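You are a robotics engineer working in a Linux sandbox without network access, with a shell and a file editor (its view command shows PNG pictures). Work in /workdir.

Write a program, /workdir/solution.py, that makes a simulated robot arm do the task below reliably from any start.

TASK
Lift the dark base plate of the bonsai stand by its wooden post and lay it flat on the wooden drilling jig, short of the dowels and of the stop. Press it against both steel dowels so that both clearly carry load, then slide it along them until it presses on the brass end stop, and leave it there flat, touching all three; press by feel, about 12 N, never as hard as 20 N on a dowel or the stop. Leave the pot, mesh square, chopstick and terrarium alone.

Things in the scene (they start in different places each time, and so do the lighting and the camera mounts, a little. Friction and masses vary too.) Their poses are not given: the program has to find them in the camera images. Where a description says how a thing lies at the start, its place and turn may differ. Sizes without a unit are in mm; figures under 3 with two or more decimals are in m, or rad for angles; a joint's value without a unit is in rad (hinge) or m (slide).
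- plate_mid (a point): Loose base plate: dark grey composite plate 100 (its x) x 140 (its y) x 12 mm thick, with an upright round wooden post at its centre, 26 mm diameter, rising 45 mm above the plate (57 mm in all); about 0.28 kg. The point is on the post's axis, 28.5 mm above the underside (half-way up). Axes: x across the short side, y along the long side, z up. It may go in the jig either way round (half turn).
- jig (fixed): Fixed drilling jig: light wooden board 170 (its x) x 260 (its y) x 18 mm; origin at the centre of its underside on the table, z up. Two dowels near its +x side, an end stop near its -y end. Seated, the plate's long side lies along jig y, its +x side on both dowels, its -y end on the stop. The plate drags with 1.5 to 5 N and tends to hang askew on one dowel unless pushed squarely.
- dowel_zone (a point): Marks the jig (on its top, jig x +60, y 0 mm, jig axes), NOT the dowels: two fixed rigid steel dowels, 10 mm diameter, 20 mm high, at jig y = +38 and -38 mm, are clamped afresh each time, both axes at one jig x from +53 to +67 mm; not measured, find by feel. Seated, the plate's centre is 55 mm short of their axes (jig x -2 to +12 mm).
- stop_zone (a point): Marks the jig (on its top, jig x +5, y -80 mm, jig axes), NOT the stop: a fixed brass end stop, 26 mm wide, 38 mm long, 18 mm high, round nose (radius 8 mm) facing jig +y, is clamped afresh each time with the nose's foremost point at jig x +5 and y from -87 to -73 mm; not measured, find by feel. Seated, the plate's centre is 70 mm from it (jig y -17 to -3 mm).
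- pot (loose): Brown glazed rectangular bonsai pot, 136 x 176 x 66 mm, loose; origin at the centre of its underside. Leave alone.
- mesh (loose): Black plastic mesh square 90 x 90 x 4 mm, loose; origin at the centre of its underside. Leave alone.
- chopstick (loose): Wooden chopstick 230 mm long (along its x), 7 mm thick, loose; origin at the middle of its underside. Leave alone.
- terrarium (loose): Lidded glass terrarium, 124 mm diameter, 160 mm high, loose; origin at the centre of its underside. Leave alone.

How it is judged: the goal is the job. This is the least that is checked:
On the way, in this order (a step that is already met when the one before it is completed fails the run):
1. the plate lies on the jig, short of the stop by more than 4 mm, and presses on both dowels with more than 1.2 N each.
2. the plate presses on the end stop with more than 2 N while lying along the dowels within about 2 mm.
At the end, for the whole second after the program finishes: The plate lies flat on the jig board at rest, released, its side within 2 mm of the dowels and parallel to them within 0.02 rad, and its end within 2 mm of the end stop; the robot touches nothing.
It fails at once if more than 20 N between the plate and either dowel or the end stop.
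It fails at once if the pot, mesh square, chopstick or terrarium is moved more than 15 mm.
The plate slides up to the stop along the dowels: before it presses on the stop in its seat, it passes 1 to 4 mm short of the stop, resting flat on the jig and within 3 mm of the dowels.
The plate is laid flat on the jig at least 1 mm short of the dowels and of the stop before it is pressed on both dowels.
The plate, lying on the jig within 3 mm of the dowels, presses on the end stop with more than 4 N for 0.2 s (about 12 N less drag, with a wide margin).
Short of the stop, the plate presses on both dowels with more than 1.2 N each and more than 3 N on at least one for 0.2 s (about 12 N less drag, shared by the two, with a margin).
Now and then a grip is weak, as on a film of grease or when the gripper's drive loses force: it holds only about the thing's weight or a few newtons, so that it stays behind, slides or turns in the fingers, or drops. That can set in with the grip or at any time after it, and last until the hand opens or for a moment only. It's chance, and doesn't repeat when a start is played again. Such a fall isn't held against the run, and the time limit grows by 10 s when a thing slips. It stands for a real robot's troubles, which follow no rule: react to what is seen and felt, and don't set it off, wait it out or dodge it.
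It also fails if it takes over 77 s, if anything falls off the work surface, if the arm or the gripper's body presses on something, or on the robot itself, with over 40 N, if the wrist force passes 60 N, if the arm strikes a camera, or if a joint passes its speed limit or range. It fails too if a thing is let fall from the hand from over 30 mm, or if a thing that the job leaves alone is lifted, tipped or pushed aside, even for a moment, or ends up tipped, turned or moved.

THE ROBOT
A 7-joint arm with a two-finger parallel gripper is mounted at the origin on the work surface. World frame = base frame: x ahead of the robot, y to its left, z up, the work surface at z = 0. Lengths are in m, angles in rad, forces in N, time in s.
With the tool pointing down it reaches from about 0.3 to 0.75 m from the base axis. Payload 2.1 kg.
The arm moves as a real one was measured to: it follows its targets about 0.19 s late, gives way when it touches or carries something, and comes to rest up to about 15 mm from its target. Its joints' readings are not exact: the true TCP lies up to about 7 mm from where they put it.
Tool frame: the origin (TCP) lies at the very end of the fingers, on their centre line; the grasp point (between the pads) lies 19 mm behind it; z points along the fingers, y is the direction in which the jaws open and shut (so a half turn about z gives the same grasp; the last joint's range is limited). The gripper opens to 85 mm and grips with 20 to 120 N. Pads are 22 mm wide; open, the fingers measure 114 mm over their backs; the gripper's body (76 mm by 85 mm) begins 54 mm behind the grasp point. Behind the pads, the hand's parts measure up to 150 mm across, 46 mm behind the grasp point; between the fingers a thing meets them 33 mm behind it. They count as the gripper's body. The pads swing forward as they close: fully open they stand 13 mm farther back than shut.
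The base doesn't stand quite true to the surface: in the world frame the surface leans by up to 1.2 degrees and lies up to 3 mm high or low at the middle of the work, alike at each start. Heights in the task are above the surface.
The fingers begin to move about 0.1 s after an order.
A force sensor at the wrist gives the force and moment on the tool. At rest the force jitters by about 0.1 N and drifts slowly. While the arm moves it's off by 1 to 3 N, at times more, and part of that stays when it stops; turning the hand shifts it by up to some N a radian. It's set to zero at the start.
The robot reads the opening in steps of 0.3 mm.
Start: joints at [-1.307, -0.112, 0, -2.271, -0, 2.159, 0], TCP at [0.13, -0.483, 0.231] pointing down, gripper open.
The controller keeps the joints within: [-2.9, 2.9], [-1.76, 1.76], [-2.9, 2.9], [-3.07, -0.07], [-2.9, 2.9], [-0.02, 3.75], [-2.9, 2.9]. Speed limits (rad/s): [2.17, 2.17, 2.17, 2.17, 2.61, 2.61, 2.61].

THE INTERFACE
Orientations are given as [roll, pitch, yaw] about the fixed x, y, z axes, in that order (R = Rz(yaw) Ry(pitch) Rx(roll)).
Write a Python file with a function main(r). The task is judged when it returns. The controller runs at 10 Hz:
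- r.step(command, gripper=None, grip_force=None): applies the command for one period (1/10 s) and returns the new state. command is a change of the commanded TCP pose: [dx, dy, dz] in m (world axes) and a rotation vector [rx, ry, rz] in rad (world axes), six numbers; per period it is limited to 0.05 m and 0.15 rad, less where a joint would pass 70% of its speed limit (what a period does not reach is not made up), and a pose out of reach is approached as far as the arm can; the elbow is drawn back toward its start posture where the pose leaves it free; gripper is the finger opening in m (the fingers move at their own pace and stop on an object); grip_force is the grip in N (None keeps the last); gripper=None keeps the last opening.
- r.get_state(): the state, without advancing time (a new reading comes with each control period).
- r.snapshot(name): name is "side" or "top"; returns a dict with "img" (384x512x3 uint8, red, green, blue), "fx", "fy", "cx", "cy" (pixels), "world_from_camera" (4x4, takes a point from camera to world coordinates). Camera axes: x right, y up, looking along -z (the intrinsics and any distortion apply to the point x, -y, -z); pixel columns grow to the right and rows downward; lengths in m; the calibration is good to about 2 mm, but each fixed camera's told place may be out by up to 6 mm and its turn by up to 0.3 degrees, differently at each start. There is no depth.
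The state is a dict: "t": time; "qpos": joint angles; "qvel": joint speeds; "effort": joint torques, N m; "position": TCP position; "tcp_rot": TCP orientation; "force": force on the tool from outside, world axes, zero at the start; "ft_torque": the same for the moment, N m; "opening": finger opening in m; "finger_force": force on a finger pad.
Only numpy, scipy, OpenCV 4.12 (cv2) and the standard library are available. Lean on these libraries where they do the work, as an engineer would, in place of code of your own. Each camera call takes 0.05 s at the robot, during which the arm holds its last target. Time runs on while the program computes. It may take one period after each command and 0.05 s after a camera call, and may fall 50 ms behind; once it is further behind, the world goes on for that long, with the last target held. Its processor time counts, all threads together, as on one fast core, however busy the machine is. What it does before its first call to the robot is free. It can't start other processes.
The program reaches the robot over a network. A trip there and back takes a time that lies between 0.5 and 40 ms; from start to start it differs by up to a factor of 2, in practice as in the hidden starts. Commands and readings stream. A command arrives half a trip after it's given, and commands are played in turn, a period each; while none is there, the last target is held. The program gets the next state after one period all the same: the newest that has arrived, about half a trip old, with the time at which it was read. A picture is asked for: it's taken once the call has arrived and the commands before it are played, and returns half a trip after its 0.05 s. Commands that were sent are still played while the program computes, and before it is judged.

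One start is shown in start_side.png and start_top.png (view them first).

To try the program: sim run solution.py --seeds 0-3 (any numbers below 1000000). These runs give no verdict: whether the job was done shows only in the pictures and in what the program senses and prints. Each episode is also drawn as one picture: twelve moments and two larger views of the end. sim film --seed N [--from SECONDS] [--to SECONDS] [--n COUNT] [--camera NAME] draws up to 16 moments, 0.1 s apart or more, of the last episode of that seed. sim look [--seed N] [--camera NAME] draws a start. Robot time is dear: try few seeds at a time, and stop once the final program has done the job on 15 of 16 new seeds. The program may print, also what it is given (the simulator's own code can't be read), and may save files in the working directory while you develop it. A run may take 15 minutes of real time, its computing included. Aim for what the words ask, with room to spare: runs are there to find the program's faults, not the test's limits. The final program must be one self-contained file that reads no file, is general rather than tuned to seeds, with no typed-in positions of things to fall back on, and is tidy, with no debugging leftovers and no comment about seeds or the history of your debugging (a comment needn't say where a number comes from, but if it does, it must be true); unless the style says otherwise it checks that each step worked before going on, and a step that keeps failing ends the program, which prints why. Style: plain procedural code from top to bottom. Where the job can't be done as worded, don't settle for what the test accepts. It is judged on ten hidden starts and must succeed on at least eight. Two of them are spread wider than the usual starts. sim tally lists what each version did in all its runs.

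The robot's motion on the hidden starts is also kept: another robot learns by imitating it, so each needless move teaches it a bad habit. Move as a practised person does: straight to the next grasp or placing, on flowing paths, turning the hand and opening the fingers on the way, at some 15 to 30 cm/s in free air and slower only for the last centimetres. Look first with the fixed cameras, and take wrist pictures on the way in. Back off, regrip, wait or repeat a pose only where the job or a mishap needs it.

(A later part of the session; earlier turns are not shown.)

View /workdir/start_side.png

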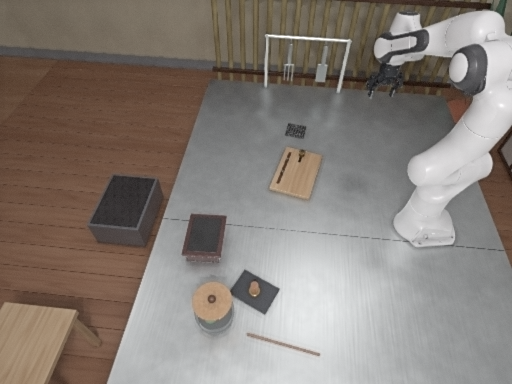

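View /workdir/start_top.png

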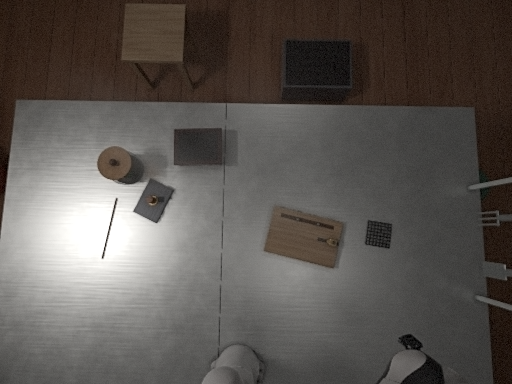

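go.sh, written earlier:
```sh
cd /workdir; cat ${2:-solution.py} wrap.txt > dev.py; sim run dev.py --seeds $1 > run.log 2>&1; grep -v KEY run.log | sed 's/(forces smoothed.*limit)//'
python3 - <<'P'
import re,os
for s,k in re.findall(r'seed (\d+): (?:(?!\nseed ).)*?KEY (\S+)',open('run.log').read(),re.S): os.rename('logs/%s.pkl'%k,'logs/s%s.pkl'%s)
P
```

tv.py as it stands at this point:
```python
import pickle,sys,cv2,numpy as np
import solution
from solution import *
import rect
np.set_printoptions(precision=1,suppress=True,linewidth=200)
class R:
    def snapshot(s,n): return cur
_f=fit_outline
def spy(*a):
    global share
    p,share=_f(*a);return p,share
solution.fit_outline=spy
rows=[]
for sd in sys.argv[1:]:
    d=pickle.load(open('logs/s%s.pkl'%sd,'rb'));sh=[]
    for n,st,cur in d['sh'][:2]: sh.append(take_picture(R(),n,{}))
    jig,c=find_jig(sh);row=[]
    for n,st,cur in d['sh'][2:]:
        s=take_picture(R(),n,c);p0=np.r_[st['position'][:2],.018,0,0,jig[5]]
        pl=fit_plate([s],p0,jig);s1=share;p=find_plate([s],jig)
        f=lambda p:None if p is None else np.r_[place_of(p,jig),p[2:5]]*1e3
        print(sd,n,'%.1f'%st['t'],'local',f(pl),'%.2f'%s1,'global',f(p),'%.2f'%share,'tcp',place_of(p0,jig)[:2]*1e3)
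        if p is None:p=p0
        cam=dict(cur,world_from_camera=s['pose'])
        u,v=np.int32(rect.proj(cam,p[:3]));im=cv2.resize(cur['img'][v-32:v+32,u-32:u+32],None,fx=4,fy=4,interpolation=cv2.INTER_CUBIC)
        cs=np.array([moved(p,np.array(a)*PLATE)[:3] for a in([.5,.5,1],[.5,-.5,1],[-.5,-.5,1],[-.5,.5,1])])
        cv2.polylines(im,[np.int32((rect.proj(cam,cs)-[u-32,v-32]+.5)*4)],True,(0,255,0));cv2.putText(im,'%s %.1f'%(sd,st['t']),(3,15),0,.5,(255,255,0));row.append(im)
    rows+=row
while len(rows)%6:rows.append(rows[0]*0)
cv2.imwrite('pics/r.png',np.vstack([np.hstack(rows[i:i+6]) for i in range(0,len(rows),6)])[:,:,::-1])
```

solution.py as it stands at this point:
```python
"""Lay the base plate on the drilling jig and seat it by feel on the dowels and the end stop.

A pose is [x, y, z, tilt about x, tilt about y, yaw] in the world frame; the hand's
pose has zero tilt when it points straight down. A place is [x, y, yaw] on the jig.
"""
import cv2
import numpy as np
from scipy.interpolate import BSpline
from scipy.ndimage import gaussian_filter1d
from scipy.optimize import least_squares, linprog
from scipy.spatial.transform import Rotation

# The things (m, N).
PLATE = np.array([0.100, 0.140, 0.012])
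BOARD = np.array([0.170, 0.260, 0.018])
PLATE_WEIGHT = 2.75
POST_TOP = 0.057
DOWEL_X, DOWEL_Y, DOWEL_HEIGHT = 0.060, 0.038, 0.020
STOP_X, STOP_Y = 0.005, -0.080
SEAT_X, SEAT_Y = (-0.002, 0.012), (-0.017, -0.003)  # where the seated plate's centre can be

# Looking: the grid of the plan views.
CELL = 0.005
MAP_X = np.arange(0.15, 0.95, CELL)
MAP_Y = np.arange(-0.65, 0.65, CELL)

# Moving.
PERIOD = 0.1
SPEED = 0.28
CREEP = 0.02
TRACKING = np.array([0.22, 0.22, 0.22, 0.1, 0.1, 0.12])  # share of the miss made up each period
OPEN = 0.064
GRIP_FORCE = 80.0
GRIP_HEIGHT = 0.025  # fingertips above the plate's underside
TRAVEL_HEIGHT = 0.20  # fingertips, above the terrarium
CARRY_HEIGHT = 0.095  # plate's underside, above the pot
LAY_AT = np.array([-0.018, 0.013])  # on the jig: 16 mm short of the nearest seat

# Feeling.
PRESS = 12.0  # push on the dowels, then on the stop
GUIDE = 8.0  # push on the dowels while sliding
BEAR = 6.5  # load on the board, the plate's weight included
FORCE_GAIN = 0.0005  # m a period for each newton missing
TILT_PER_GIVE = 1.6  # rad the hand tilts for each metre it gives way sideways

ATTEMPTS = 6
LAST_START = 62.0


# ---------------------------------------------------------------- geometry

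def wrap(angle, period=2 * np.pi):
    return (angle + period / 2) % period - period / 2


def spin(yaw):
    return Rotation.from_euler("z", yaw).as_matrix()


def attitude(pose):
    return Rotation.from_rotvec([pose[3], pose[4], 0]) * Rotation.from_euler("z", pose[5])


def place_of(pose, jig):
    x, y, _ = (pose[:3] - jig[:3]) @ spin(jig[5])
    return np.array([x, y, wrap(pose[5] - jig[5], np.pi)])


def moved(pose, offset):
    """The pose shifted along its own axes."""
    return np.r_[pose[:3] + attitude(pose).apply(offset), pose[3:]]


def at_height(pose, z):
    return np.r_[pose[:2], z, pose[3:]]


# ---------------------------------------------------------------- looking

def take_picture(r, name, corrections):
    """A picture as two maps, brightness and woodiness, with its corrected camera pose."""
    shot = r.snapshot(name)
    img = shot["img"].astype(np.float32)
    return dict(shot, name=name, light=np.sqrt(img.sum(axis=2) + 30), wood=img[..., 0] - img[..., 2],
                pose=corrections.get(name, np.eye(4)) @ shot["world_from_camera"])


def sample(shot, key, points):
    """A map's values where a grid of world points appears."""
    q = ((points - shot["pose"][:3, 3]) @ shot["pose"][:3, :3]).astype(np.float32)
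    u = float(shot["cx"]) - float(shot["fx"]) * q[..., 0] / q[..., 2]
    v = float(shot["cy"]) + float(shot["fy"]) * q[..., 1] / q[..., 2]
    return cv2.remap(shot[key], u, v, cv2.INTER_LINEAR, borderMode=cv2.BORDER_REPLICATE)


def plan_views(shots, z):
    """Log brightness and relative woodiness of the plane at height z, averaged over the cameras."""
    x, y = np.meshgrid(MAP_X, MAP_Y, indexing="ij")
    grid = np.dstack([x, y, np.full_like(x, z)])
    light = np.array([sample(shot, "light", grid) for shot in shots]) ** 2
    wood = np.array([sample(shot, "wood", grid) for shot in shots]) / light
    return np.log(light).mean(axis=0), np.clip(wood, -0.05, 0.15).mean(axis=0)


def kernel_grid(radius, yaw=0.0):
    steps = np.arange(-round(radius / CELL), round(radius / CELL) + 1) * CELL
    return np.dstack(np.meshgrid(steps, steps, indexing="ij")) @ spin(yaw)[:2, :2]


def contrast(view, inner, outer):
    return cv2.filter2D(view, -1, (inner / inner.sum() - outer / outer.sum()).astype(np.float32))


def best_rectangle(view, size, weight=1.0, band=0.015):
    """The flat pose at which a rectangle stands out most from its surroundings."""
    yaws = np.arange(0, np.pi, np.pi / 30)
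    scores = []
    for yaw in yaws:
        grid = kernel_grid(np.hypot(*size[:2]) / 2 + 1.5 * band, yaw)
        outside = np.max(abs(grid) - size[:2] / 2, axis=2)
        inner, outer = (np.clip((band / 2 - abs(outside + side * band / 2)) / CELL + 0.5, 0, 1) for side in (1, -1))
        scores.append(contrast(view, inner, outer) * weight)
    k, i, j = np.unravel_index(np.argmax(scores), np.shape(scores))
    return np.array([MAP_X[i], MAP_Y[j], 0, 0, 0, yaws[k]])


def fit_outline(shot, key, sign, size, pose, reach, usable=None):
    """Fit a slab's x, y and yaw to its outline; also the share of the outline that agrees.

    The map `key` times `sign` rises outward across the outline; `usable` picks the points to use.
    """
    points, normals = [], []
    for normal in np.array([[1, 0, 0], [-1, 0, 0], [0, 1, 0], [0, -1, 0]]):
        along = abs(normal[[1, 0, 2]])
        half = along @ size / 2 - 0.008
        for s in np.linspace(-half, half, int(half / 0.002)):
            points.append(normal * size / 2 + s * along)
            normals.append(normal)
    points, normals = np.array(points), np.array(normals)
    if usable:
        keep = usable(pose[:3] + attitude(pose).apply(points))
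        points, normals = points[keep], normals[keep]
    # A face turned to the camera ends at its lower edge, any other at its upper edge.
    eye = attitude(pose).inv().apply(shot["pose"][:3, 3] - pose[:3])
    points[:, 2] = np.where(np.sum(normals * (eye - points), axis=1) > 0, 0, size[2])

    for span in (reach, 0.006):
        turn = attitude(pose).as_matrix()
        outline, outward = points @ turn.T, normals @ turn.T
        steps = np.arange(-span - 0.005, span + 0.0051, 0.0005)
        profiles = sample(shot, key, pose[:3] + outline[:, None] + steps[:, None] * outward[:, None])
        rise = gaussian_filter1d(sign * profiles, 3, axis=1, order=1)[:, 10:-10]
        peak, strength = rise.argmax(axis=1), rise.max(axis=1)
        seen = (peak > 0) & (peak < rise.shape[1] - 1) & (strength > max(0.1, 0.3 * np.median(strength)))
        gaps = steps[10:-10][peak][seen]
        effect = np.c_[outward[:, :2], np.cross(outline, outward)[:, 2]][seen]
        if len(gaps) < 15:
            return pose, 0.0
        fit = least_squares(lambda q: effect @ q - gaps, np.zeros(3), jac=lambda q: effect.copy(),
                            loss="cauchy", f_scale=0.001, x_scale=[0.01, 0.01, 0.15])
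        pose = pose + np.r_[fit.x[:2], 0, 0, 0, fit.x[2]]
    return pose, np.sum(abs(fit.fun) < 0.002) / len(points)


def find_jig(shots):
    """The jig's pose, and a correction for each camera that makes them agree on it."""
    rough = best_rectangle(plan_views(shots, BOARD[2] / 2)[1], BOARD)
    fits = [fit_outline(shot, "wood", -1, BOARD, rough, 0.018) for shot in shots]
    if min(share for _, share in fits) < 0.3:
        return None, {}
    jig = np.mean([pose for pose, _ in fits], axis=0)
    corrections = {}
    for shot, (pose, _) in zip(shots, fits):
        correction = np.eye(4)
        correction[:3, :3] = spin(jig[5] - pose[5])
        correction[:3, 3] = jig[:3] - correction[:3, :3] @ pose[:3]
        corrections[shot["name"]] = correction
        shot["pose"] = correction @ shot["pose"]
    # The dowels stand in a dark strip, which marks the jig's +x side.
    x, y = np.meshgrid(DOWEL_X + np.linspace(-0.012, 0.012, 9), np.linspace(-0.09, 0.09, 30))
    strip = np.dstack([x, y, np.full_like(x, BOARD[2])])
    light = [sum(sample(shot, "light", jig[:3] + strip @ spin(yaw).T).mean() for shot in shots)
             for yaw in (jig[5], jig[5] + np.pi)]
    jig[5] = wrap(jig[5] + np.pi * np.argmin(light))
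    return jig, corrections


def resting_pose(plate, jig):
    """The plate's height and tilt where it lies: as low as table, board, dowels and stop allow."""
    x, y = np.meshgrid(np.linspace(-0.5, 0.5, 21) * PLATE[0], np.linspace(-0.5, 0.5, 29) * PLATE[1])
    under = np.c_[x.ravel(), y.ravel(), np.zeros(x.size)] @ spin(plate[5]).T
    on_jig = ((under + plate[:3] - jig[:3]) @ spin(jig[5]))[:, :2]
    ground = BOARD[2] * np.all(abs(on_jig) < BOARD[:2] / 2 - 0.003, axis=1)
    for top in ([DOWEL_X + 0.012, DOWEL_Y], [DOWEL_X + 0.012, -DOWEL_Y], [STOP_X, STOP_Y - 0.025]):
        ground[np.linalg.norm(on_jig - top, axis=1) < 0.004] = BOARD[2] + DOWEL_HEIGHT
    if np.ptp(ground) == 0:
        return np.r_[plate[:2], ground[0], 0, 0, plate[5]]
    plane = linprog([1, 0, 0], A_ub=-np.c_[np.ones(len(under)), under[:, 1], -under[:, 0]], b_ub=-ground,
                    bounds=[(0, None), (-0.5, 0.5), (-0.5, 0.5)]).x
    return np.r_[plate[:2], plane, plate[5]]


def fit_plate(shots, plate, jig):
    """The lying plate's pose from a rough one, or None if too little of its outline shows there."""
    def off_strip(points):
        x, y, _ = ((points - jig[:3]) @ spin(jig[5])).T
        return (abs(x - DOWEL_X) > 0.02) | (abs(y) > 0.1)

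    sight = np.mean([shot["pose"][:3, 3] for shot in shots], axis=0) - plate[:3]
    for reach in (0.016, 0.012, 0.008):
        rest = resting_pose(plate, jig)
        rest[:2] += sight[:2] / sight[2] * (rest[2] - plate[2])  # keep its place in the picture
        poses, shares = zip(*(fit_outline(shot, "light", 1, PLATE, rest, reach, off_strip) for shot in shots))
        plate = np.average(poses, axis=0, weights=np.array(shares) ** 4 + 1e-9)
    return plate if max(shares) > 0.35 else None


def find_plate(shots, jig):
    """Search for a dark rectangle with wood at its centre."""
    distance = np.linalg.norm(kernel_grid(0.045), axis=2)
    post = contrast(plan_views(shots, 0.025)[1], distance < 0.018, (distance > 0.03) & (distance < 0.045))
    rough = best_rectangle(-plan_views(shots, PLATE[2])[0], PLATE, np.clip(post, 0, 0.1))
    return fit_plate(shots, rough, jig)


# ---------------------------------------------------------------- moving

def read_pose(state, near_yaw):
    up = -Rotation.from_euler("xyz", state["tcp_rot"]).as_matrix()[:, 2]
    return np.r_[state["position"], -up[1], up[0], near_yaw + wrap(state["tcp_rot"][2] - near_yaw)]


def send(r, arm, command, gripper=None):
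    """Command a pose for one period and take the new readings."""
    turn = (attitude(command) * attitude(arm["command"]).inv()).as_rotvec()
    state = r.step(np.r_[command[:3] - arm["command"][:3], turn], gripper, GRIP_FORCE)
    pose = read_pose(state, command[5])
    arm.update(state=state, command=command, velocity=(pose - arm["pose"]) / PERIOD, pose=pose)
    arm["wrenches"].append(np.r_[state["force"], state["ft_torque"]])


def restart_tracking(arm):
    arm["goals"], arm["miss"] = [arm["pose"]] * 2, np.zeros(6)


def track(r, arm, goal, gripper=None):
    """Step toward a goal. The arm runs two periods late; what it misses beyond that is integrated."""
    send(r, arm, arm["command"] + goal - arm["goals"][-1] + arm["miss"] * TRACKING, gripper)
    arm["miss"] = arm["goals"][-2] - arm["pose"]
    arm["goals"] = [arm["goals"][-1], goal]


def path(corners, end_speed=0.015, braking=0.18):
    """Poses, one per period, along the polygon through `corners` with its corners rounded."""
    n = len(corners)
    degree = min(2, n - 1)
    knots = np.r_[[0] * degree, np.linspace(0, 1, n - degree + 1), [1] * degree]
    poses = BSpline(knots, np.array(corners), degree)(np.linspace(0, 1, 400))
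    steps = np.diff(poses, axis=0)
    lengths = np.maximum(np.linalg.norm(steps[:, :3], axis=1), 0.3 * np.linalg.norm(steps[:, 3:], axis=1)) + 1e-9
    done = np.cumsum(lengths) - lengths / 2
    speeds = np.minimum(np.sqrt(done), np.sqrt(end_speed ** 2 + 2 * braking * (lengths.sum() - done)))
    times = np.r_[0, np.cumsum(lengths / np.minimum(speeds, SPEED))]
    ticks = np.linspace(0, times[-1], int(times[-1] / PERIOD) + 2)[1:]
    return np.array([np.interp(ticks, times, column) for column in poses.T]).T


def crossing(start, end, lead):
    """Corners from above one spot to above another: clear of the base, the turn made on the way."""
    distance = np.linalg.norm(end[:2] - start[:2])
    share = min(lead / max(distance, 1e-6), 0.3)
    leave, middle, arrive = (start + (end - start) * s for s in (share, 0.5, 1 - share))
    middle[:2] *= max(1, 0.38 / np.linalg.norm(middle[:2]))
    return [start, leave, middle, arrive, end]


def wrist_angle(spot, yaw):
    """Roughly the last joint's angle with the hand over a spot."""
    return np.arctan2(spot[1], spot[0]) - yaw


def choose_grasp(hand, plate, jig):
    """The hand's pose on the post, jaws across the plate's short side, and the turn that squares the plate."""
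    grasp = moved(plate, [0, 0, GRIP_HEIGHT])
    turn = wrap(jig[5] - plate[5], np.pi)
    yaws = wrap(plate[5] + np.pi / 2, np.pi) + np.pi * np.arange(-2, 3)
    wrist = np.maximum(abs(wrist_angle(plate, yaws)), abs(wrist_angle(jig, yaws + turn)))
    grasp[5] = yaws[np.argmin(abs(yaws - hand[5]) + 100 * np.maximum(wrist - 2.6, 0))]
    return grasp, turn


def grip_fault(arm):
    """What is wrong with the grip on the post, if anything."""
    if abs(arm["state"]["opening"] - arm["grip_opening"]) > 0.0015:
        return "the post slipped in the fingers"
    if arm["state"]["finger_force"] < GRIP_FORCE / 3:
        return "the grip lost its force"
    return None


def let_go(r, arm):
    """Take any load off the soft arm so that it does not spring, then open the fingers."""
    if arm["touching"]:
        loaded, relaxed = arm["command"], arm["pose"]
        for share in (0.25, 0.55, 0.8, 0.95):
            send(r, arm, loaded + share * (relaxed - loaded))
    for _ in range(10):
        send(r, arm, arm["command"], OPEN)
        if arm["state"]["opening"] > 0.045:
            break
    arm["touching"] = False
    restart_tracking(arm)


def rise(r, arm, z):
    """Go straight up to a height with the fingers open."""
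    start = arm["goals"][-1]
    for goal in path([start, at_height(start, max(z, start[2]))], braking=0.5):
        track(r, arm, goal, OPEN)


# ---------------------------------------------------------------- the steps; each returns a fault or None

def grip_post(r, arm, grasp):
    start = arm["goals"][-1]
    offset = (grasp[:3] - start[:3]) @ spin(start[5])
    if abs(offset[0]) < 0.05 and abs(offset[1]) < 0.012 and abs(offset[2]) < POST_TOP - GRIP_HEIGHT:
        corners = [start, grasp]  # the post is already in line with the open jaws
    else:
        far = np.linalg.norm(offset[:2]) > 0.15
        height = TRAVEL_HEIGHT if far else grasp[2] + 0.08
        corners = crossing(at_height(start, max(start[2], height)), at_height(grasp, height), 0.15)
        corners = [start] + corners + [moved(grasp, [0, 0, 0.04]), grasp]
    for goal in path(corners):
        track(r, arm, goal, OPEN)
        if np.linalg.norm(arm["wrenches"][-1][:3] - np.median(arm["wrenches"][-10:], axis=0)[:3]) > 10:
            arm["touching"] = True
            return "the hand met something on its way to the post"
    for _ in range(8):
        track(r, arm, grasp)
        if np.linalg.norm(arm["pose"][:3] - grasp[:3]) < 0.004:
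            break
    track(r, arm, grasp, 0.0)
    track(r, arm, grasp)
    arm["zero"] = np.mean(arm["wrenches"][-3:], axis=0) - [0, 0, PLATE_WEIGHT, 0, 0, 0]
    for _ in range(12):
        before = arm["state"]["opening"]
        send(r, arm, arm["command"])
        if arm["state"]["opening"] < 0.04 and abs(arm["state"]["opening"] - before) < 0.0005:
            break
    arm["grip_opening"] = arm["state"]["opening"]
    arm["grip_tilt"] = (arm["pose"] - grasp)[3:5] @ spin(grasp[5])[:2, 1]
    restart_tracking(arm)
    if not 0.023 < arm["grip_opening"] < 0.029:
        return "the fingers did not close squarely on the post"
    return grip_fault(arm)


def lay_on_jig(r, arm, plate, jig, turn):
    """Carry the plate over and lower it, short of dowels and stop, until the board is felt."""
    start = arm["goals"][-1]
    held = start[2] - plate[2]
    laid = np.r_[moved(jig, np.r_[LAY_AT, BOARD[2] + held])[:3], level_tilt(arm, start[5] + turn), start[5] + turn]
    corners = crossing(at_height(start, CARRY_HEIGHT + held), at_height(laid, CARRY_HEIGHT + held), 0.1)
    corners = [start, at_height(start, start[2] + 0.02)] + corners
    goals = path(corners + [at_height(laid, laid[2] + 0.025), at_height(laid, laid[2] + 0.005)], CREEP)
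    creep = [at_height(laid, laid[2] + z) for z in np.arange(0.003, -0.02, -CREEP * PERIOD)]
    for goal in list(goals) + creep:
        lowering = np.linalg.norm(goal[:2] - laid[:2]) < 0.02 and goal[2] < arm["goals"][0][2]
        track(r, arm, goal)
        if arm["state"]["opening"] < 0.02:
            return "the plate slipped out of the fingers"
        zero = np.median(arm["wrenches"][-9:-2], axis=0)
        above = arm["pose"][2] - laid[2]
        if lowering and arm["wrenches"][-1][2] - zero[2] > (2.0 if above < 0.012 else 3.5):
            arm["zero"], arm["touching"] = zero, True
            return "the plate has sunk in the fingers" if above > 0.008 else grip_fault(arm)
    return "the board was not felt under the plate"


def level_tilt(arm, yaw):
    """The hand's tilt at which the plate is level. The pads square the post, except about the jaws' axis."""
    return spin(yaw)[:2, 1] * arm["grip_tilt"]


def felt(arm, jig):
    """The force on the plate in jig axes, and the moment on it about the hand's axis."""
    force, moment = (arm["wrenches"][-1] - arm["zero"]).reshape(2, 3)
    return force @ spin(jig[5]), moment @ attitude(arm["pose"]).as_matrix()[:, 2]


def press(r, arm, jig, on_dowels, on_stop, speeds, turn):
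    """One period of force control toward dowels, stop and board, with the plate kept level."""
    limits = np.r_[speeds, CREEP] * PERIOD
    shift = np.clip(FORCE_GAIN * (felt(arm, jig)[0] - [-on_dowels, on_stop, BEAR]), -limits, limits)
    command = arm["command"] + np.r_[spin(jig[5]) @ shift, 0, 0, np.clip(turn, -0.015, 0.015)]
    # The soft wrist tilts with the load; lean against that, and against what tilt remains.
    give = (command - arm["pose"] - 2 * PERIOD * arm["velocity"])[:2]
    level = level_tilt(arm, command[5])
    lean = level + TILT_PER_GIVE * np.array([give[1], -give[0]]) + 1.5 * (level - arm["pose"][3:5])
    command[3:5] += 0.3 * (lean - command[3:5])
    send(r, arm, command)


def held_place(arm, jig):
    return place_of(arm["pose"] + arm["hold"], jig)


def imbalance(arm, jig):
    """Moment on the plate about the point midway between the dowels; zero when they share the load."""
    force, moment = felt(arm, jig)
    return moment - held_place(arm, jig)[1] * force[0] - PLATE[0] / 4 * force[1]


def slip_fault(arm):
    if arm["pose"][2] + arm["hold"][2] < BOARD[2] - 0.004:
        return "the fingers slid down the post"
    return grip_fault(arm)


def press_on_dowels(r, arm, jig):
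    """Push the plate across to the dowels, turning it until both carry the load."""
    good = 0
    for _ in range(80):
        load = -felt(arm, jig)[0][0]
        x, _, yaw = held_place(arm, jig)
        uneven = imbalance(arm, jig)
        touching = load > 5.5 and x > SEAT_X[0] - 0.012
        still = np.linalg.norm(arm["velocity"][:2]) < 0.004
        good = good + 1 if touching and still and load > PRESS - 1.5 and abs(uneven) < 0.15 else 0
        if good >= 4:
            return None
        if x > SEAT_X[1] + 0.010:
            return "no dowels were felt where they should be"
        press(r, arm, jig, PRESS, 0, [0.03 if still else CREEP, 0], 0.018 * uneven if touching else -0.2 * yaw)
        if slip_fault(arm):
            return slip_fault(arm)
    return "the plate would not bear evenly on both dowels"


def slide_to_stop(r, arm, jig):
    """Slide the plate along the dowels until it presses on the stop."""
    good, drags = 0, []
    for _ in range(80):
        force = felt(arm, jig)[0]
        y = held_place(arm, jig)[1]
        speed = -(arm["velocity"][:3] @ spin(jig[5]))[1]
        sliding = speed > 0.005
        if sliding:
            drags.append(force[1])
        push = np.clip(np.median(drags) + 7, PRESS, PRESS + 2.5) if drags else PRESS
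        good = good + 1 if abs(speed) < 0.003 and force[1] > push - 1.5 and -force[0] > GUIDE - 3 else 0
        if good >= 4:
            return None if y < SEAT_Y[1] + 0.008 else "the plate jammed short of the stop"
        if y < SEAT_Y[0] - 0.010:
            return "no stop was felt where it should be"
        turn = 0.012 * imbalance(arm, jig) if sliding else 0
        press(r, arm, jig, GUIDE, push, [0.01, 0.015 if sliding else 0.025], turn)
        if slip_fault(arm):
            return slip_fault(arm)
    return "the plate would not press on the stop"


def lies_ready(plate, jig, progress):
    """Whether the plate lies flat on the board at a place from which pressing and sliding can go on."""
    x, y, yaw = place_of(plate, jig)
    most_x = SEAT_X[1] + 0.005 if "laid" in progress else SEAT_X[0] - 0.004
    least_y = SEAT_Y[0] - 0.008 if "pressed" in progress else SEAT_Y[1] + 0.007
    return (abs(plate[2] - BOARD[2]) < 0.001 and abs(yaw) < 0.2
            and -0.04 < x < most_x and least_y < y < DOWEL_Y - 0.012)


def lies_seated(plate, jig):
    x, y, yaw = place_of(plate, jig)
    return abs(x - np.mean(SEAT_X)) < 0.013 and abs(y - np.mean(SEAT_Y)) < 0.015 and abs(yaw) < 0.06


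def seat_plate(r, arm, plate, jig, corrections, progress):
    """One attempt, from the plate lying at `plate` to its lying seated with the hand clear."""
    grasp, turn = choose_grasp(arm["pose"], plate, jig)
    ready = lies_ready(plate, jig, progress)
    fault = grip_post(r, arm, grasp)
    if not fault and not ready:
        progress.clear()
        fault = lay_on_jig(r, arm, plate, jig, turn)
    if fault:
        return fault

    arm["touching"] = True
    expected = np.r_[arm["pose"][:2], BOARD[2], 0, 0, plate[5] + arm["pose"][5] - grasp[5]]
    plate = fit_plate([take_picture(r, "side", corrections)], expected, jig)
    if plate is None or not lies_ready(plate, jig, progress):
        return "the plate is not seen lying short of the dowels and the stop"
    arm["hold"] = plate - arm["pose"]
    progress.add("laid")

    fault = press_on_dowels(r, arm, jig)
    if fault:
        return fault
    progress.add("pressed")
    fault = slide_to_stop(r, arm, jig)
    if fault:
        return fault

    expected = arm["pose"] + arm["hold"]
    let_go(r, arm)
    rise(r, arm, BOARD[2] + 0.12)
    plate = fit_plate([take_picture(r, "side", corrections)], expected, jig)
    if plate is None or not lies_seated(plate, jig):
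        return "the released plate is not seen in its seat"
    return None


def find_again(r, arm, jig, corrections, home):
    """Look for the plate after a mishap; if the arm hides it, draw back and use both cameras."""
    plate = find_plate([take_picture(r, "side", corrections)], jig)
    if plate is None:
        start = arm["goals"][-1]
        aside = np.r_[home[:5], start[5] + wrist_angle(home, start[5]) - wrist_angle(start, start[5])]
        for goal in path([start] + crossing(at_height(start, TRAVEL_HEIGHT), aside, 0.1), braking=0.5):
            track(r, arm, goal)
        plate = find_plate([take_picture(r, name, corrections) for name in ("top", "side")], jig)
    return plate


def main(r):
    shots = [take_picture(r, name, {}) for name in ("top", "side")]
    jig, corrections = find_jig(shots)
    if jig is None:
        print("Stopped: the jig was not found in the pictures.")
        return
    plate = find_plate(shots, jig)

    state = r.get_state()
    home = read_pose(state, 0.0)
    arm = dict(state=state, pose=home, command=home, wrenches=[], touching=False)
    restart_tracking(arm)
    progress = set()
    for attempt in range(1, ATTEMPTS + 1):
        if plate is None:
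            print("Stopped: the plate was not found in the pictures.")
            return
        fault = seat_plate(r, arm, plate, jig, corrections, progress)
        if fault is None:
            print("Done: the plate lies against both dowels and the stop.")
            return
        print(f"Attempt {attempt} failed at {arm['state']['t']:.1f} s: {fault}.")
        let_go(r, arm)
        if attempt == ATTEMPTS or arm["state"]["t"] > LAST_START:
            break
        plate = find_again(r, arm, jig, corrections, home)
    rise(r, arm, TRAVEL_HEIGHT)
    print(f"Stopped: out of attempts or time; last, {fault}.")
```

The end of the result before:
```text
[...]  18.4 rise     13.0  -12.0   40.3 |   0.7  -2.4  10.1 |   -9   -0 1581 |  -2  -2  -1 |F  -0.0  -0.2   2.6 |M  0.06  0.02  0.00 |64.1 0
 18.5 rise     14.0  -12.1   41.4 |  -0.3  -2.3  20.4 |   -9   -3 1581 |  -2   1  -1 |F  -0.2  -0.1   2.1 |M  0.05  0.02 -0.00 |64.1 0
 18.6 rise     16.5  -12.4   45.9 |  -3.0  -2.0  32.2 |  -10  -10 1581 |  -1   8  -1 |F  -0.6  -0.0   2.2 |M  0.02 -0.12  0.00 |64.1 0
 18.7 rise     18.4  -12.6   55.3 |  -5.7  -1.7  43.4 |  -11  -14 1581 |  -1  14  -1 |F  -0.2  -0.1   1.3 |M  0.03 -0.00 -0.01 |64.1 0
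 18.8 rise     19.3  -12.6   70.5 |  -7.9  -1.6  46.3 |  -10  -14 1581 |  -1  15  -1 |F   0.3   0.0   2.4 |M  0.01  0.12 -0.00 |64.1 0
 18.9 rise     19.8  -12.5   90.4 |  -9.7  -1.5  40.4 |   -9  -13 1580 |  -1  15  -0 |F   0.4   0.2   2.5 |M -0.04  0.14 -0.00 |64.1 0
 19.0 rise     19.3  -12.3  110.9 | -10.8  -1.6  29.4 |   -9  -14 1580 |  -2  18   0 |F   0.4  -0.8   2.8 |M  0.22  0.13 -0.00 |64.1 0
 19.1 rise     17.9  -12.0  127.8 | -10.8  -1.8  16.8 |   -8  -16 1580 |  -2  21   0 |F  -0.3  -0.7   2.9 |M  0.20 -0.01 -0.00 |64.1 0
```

```bash
cd /workdir; cat > ed.py <<'E'
s=open('solution.py').read()
def rep(a,b):
    global s
    assert s.count(a)==1,a
    s=s.replace(a,b)
def between(a,b,new):
    global s
    i=s.index(a);j=s.index(b,i) if b else len(s)
    s=s[:i]+new+s[j:]
def save(): open('solution.py','w').write(s)
E
python3 - <<'E'
from ed import *
rep("GRIP_HEIGHT = 0.025","GRIP_HEIGHT = 0.027")
rep('''        if np.linalg.norm(arm["pose"][:3] - grasp[:3]) < 0.004:
''','''        if np.all(abs(arm["pose"] - grasp)[:3] < [0.003, 0.003, 0.006]):
''')
rep('''    arm["grip_tilt"] = (arm["pose"] - grasp)[3:5] @ spin(grasp[5])[:2, 1]
''','''    # The pads square the post to the hand, except about the jaws' own axis.
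    arm["level"] = np.array([0, (arm["pose"] - grasp)[3:5] @ spin(grasp[5])[:2, 1]])
''')
between("def level_tilt","def held_place",'''def level_tilt(arm, yaw):
    """The hand's tilt at which the held plate is level."""
    return spin(yaw)[:2, :2] @ arm["level"]


def felt(arm, jig):
    """Force and moment on the plate about the middle of its underside, in jig axes."""
    force, moment = (arm["wrenches"][-1] - arm["zero"]).reshape(2, 3)
    lever = attitude(arm["pose"]).apply([0, 0, -SENSOR_HEIGHT])
    return force @ spin(jig[5]), (moment - np.cross(lever, force)) @ spin(jig[5])


def flatten(arm, jig):
    """Yield a little to the board's tipping moment, so that the plate comes to bear on its whole underside."""
    force, moment = felt(arm, jig)
    if force[2] > PLATE_WEIGHT:
        arm["level"] += np.clip(0.004 * moment @ spin(arm["pose"][5] - jig[5]), -0.0015, 0.0015)[:2]


def press(r, arm, jig, on_dowels, on_stop, speeds, turn):
    """One period of force control toward dowels, stop and board, with the plate kept level."""
    limits = np.r_[speeds, CREEP] * PERIOD
    shift = np.clip(FORCE_GAIN * (felt(arm, jig)[0] - [-on_dowels, on_stop, BEAR]), -limits, limits)
    shift[2] = min(shift[2], 0.3 * shift[2])  # ease off slowly: friction on the dowels can carry part of the load
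    command = arm["command"] + np.r_[spin(jig[5]) @ shift, 0, 0, np.clip(turn, -0.015, 0.015)]
    # The soft wrist tilts with the load; lean against that, and against what tilt remains.
    give = (command - arm["pose"] - 2 * PERIOD * arm["velocity"])[:2]
    level = level_tilt(arm, command[5])
    lean = level + TILT_PER_GIVE * np.array([give[1], -give[0]]) + 1.5 * (level - arm["pose"][3:5])
    command[3:5] += 0.3 * (lean - command[3:5])
    send(r, arm, command)


''')
rep("return moment - held_place","return moment[2] - held_place")
rep("FORCE_GAIN = 0.0005  # m a period for each newton missing\n","SENSOR_HEIGHT = 0.26  # wrist sensor above the held plate's underside\nFORCE_GAIN = 0.0006  # m a period for each newton missing\n")
rep('''        press(r, arm, jig, PRESS, 0,''','''        if not touching:
            flatten(arm, jig)
        press(r, arm, jig, PRESS, 0,''')
rep('''    arm["hold"] = plate - arm["pose"]
''','''    if abs(plate[5] - expected[5]) < 0.06:
        plate[5] = expected[5]  # the half-hidden outline shows only a large turn in the fingers
    arm["hold"] = plate - arm["pose"]
''')
save()
E
cat > summ.py <<'E'
import pickle,sys,numpy as np
from scipy.spatial.transform import Rotation as Ro
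for sd in sys.argv[1:]:
    d=pickle.load(open('logs/s%s.pkl'%sd,'rb'));J=Ro.from_euler('z',d['b'][2]).as_matrix();o=np.r_[d['b'][:2],0]
    rows=[];tags=[]
    for s in d['log']:
        R=Ro.from_euler('xyz',s['tcp_rot']).as_matrix();z=-R[:,2]@J
        F=s['force']-s['zero'][:3];M=s['ft_torque']-s['zero'][3:]-np.cross(R[:,2]*.26,F)
        rows.append(np.r_[s['t'],(s['position']-o)@J*1e3,-z[1]*1e3,z[0]*1e3,((s['tcp_rot'][2]-d['b'][2])%np.pi-np.pi/2)*1e3,F@J,M@J,s['opening']*1e3]);tags.append(s['tag'][:5])
    A=np.array(rows);tags=np.array(tags);P=A[tags=='press'];S=A[tags=='slide'];G=A[tags=='grip_'];L=A[tags=='lay_o']
    if not len(S):print(sd,'no slide');continue
    dr=P[(P[:,7]>-4.5)][-4:];mv=S[1:][np.diff(S[:,2])<-.5]
    f=lambda v,p=1:' '.join('%5.*f'%(p,x) for x in v)
    print('%4s T'%sd,f([G[-1,0],P[0,0],S[0,0],S[-1,0]]),'|dz %4.1f'%(P[2,3]-G[-1,3]-18),'|drag tilt',f(dr[:,4:6].mean(0),0),'M',f(dr[:,10:12].mean(0),2),'F %.1f'%dr[:,7].mean(),'|press',f(P[-1,1:3],0),f(P[-1,4:7],0),'Fmax %.1f Mz %.2f'%(-P[:,7].min(),P[-1,12]),'|slide n%d'%len(mv),'Fx>%.1f Fz>%.1f drag %.1f'%(-mv[:,7].max(),mv[:,9].min(),np.median(mv[:,8])),'v %.1f'%-np.diff(mv[-4:,2]).min(),'|stop',f(S[-1,1:3],0),f(S[-1,4:7],0),'Fy %.1f dz %.1f'%(S[:,8].max(),np.ptp(np.r_[P[3:,3],S[:,3]])))
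E
bash go.sh 5-10; python3 summ.py 5 6 7 8 9 10; python3 tv.py 0 1 2 5 6 7 8 9 10
```

View /workdir/pics/r.png

```text
seed 5: ran (20.74 s, 0.33 s of it while the program computed)
  peaks : {'wrist_N': 15.61, 'joint_speed': 0.47}
  printed:
    Attempt 1 failed at 5.8 s: the plate slipped out of the fingers.
    Done: the plate lies against both dowels and the stop.
seed 6: ran (18.63 s, 0.19 s of it while the program computed)
  peaks : {'wrist_N': 15.1, 'joint_speed': 0.51}
  printed:
    Done: the plate lies against both dowels and the stop.
seed 7: ran (16.96 s, 0.23 s of it while the program computed)
  peaks : {'wrist_N': 16.35, 'joint_speed': 0.39}
  printed:
    Done: the plate lies against both dowels and the stop.
seed 8: ran (18.26 s, 0.21 s of it while the program computed)
  peaks : {'wrist_N': 15.65, 'joint_speed': 0.37}
  printed:
    Done: the plate lies against both dowels and the stop.
seed 9: ran (18.75 s, 0.2 s of it while the program computed)
  peaks : {'wrist_N': 15.68, 'joint_speed': 0.38}
  printed:
    Done: the plate lies against both dowels and the stop.
seed 10: ran (21.97 s, 0.21 s of it while the program computed)
  peaks : {'wrist_N': 15.63, 'joint_speed': 0.37}
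  printed:
    Done: the plate lies against both dowels and the stop.
seed 5 drawn, picture: /workdir/pics/film_39_5.png
seed 6 drawn, picture: /workdir/pics/film_39_6.png
seed 7 drawn, picture: /workdir/pics/film_39_7.png
seed 8 drawn, picture: /workdir/pics/film_39_8.png
seed 9 drawn, picture: /workdir/pics/film_39_9.png
seed 10 drawn, picture: /workdir/pics/film_39_10.png
6 run
   5 T   8.5  12.2  14.7  17.8 |dz  0.8 |drag tilt   -11   -14 M -0.36 -0.04 F -1.8 |press     4    14   -23    -4    10 Fmax 12.7 Mz -0.17 |slide n11 Fx>8.0 Fz>6.0 drag 3.1 v 2.3 |stop     4   -11   -31    -3    11 Fy 12.5 dz 1.0
   6 T   6.0   9.4  12.0  15.7 |dz  0.3 |drag tilt   -16   -14 M -0.32 -0.03 F -2.6 |press    16    14   -22     1    -6 Fmax 11.0 Mz -0.14 |slide n19 Fx>5.8 Fz>4.2 drag 3.3 v 1.5 |stop    15   -21   -32    -0   -12 Fy 11.2 dz 1.0
   7 T   4.9   8.4  10.6  14.0 |dz  1.2 |drag tilt    -7   -12 M -0.42  0.47 F -1.8 |press     4    12   -16    14     7 Fmax 12.2 Mz -0.11 |slide n17 Fx>5.9 Fz>3.2 drag 2.6 v 1.5 |stop     4   -19   -23     7     7 Fy 11.7 dz 1.2
   8 T   5.9   9.4  12.1  15.3 |dz -2.0 |drag tilt    -6    -6 M -0.12  0.06 F -2.4 |press    16    13    -3     6   -13 Fmax 11.6 Mz -0.13 |slide n14 Fx>6.5 Fz>4.7 drag 2.7 v 1.8 |stop    16   -12   -12     4   -18 Fy 12.1 dz 1.3
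   9 T   6.1  10.0  12.2  15.8 |dz -1.3 |drag tilt    -8   -10 M  0.39  0.53 F -1.8 |press     4    15     4    14    -8 Fmax 12.6 Mz -0.21 |slide n21 Fx>6.5 Fz>4.4 drag 3.2 v 1.6 |stop     4   -20    -2    10   -11 Fy 11.6 dz 1.4
  10 T   6.2  10.8  15.3  19.0 |dz -3.3 |drag tilt    -5   -18 M  0.07  0.24 F -1.9 |press    11    13     2     3    44 Fmax 12.3 Mz -0.12 |slide n22 Fx>4.4 Fz>0.1 drag 3.2 v 1.1 |stop    10   -20    -6    -1    50 Fy 12.0 dz 1.1
0 side 10.5 local [-20.6  17.7  25.   18.    0.    0. ] 0.53 global [-20.5  17.8  23.3  18.    0.    0. ] 0.52 tcp [-16.2  12.9]
0 side 19.2 local [ 9.1 -3.2  6.1 18.   0.   0. ] 0.76 global [ 9.1 -3.4  6.  18.   0.   0. ] 0.78 tcp [ 16.8 -11.8]
1 side 8.1 local [-21.4  13.9   5.2  18.    0.    0. ] 0.69 global [-21.6  13.9  -1.2  18.    0.    0. ] 0.68 tcp [-14.6  11.4]
1 side 16.2 local [  2.4 -14.8  -6.7  18.    0.    0. ] 0.66 global [  2.4 -14.9  -7.3  18.    0.    0. ] 0.66 tcp [ 10.5 -20.5]
2 side 9.8 local [-12.5  12.5  12.8  18.    0.    0. ] 0.56 global [-12.4  12.7   8.   18.    0.    0. ] 0.55 tcp [-13.5  13.4]
2 side 16.8 local [ 6.  -8.8  0.7 18.   0.   0. ] 0.74 global [ 6.  -8.7  1.1 18.   0.   0. ] 0.68 tcp [  8.8 -10.8]
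5 side 6.4 local [-64.9 201.3 105.8   0.    0.    0. ] 0.46 global [  -87.1   221.2 -1445.9     0.      0.      0. ] 0.74 tcp [-76.  194.1]
5 side 12.1 local [-18.6  16.2   0.6  18.    0.    0. ] 0.70 global [-18.6  16.2   1.3  18.    0.    0. ] 0.66 tcp [-14.   13.2]
5 side 19.4 local [-1.9 -3.9  8.2 18.   0.   0. ] 0.54 global [-1.5 -4.1 11.8 18.   0.   0. ] 0.61 tcp [  7.5 -10.4]
6 side 9.3 local [-16.6  16.    8.9  18.    0.    0. ] 0.72 global [-16.6  16.1   7.9  18.    0.    0. ] 0.73 tcp [-12.7  13.8]
6 side 17.3 local [ 12.1 -15.3   0.1  18.    0.    0. ] 0.78 global [ 12.1 -15.2  -0.   18.    0.    0. ] 0.75 tcp [ 19.2 -21.6]
7 side 8.3 local [-16.5  17.    8.2  18.    0.    0. ] 0.69 global [-16.4  16.9   7.1  18.    0.    0. ] 0.68 tcp [-14.1  12.4]
7 side 15.7 local [  2.3 -10.1  -4.1  18.    0.    0. ] 0.72 global [  2.3 -10.2  -2.2  18.    0.    0. ] 0.74 tcp [  7.5 -17.6]
8 side 9.3 local [-19.6  11.2   1.2  18.    0.    0. ] 0.77 global [-19.6  11.2   1.2  18.    0.    0. ] 0.76 tcp [-12.7  11.3]
8 side 17.0 local [  9.3 -11.4   1.7  18.    0.    0. ] 0.87 global [  9.4 -11.2   0.4  18.    0.    0. ] 0.87 tcp [ 19.4 -12.7]
9 side 9.9 local [-11.7  22.5 -20.2  18.    0.    0. ] 0.67 global [-11.7  22.3 -20.8  18.    0.    0. ] 0.69 tcp [-14.   12.4]
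9 side 17.4 local [ 7.  -7.   7.4 18.   0.   0. ] 0.70 global [ 7.  -7.3  7.5 18.   0.   0. ] 0.70 tcp [  7.  -20.4]
10 side 10.7 local [-18.1  21.2  12.9  18.    0.    0. ] 0.64 global [-18.1  21.3  13.   18.    0.    0. ] 0.63 tcp [-12.7  12.6]
10 side 20.7 local [ 5.6 -3.9 -1.3 18.   0.   0. ] 0.70 global [ 5.6 -3.9 -3.2 18.   0.   0. ] 0.71 tcp [ 14.5 -19.4]
```

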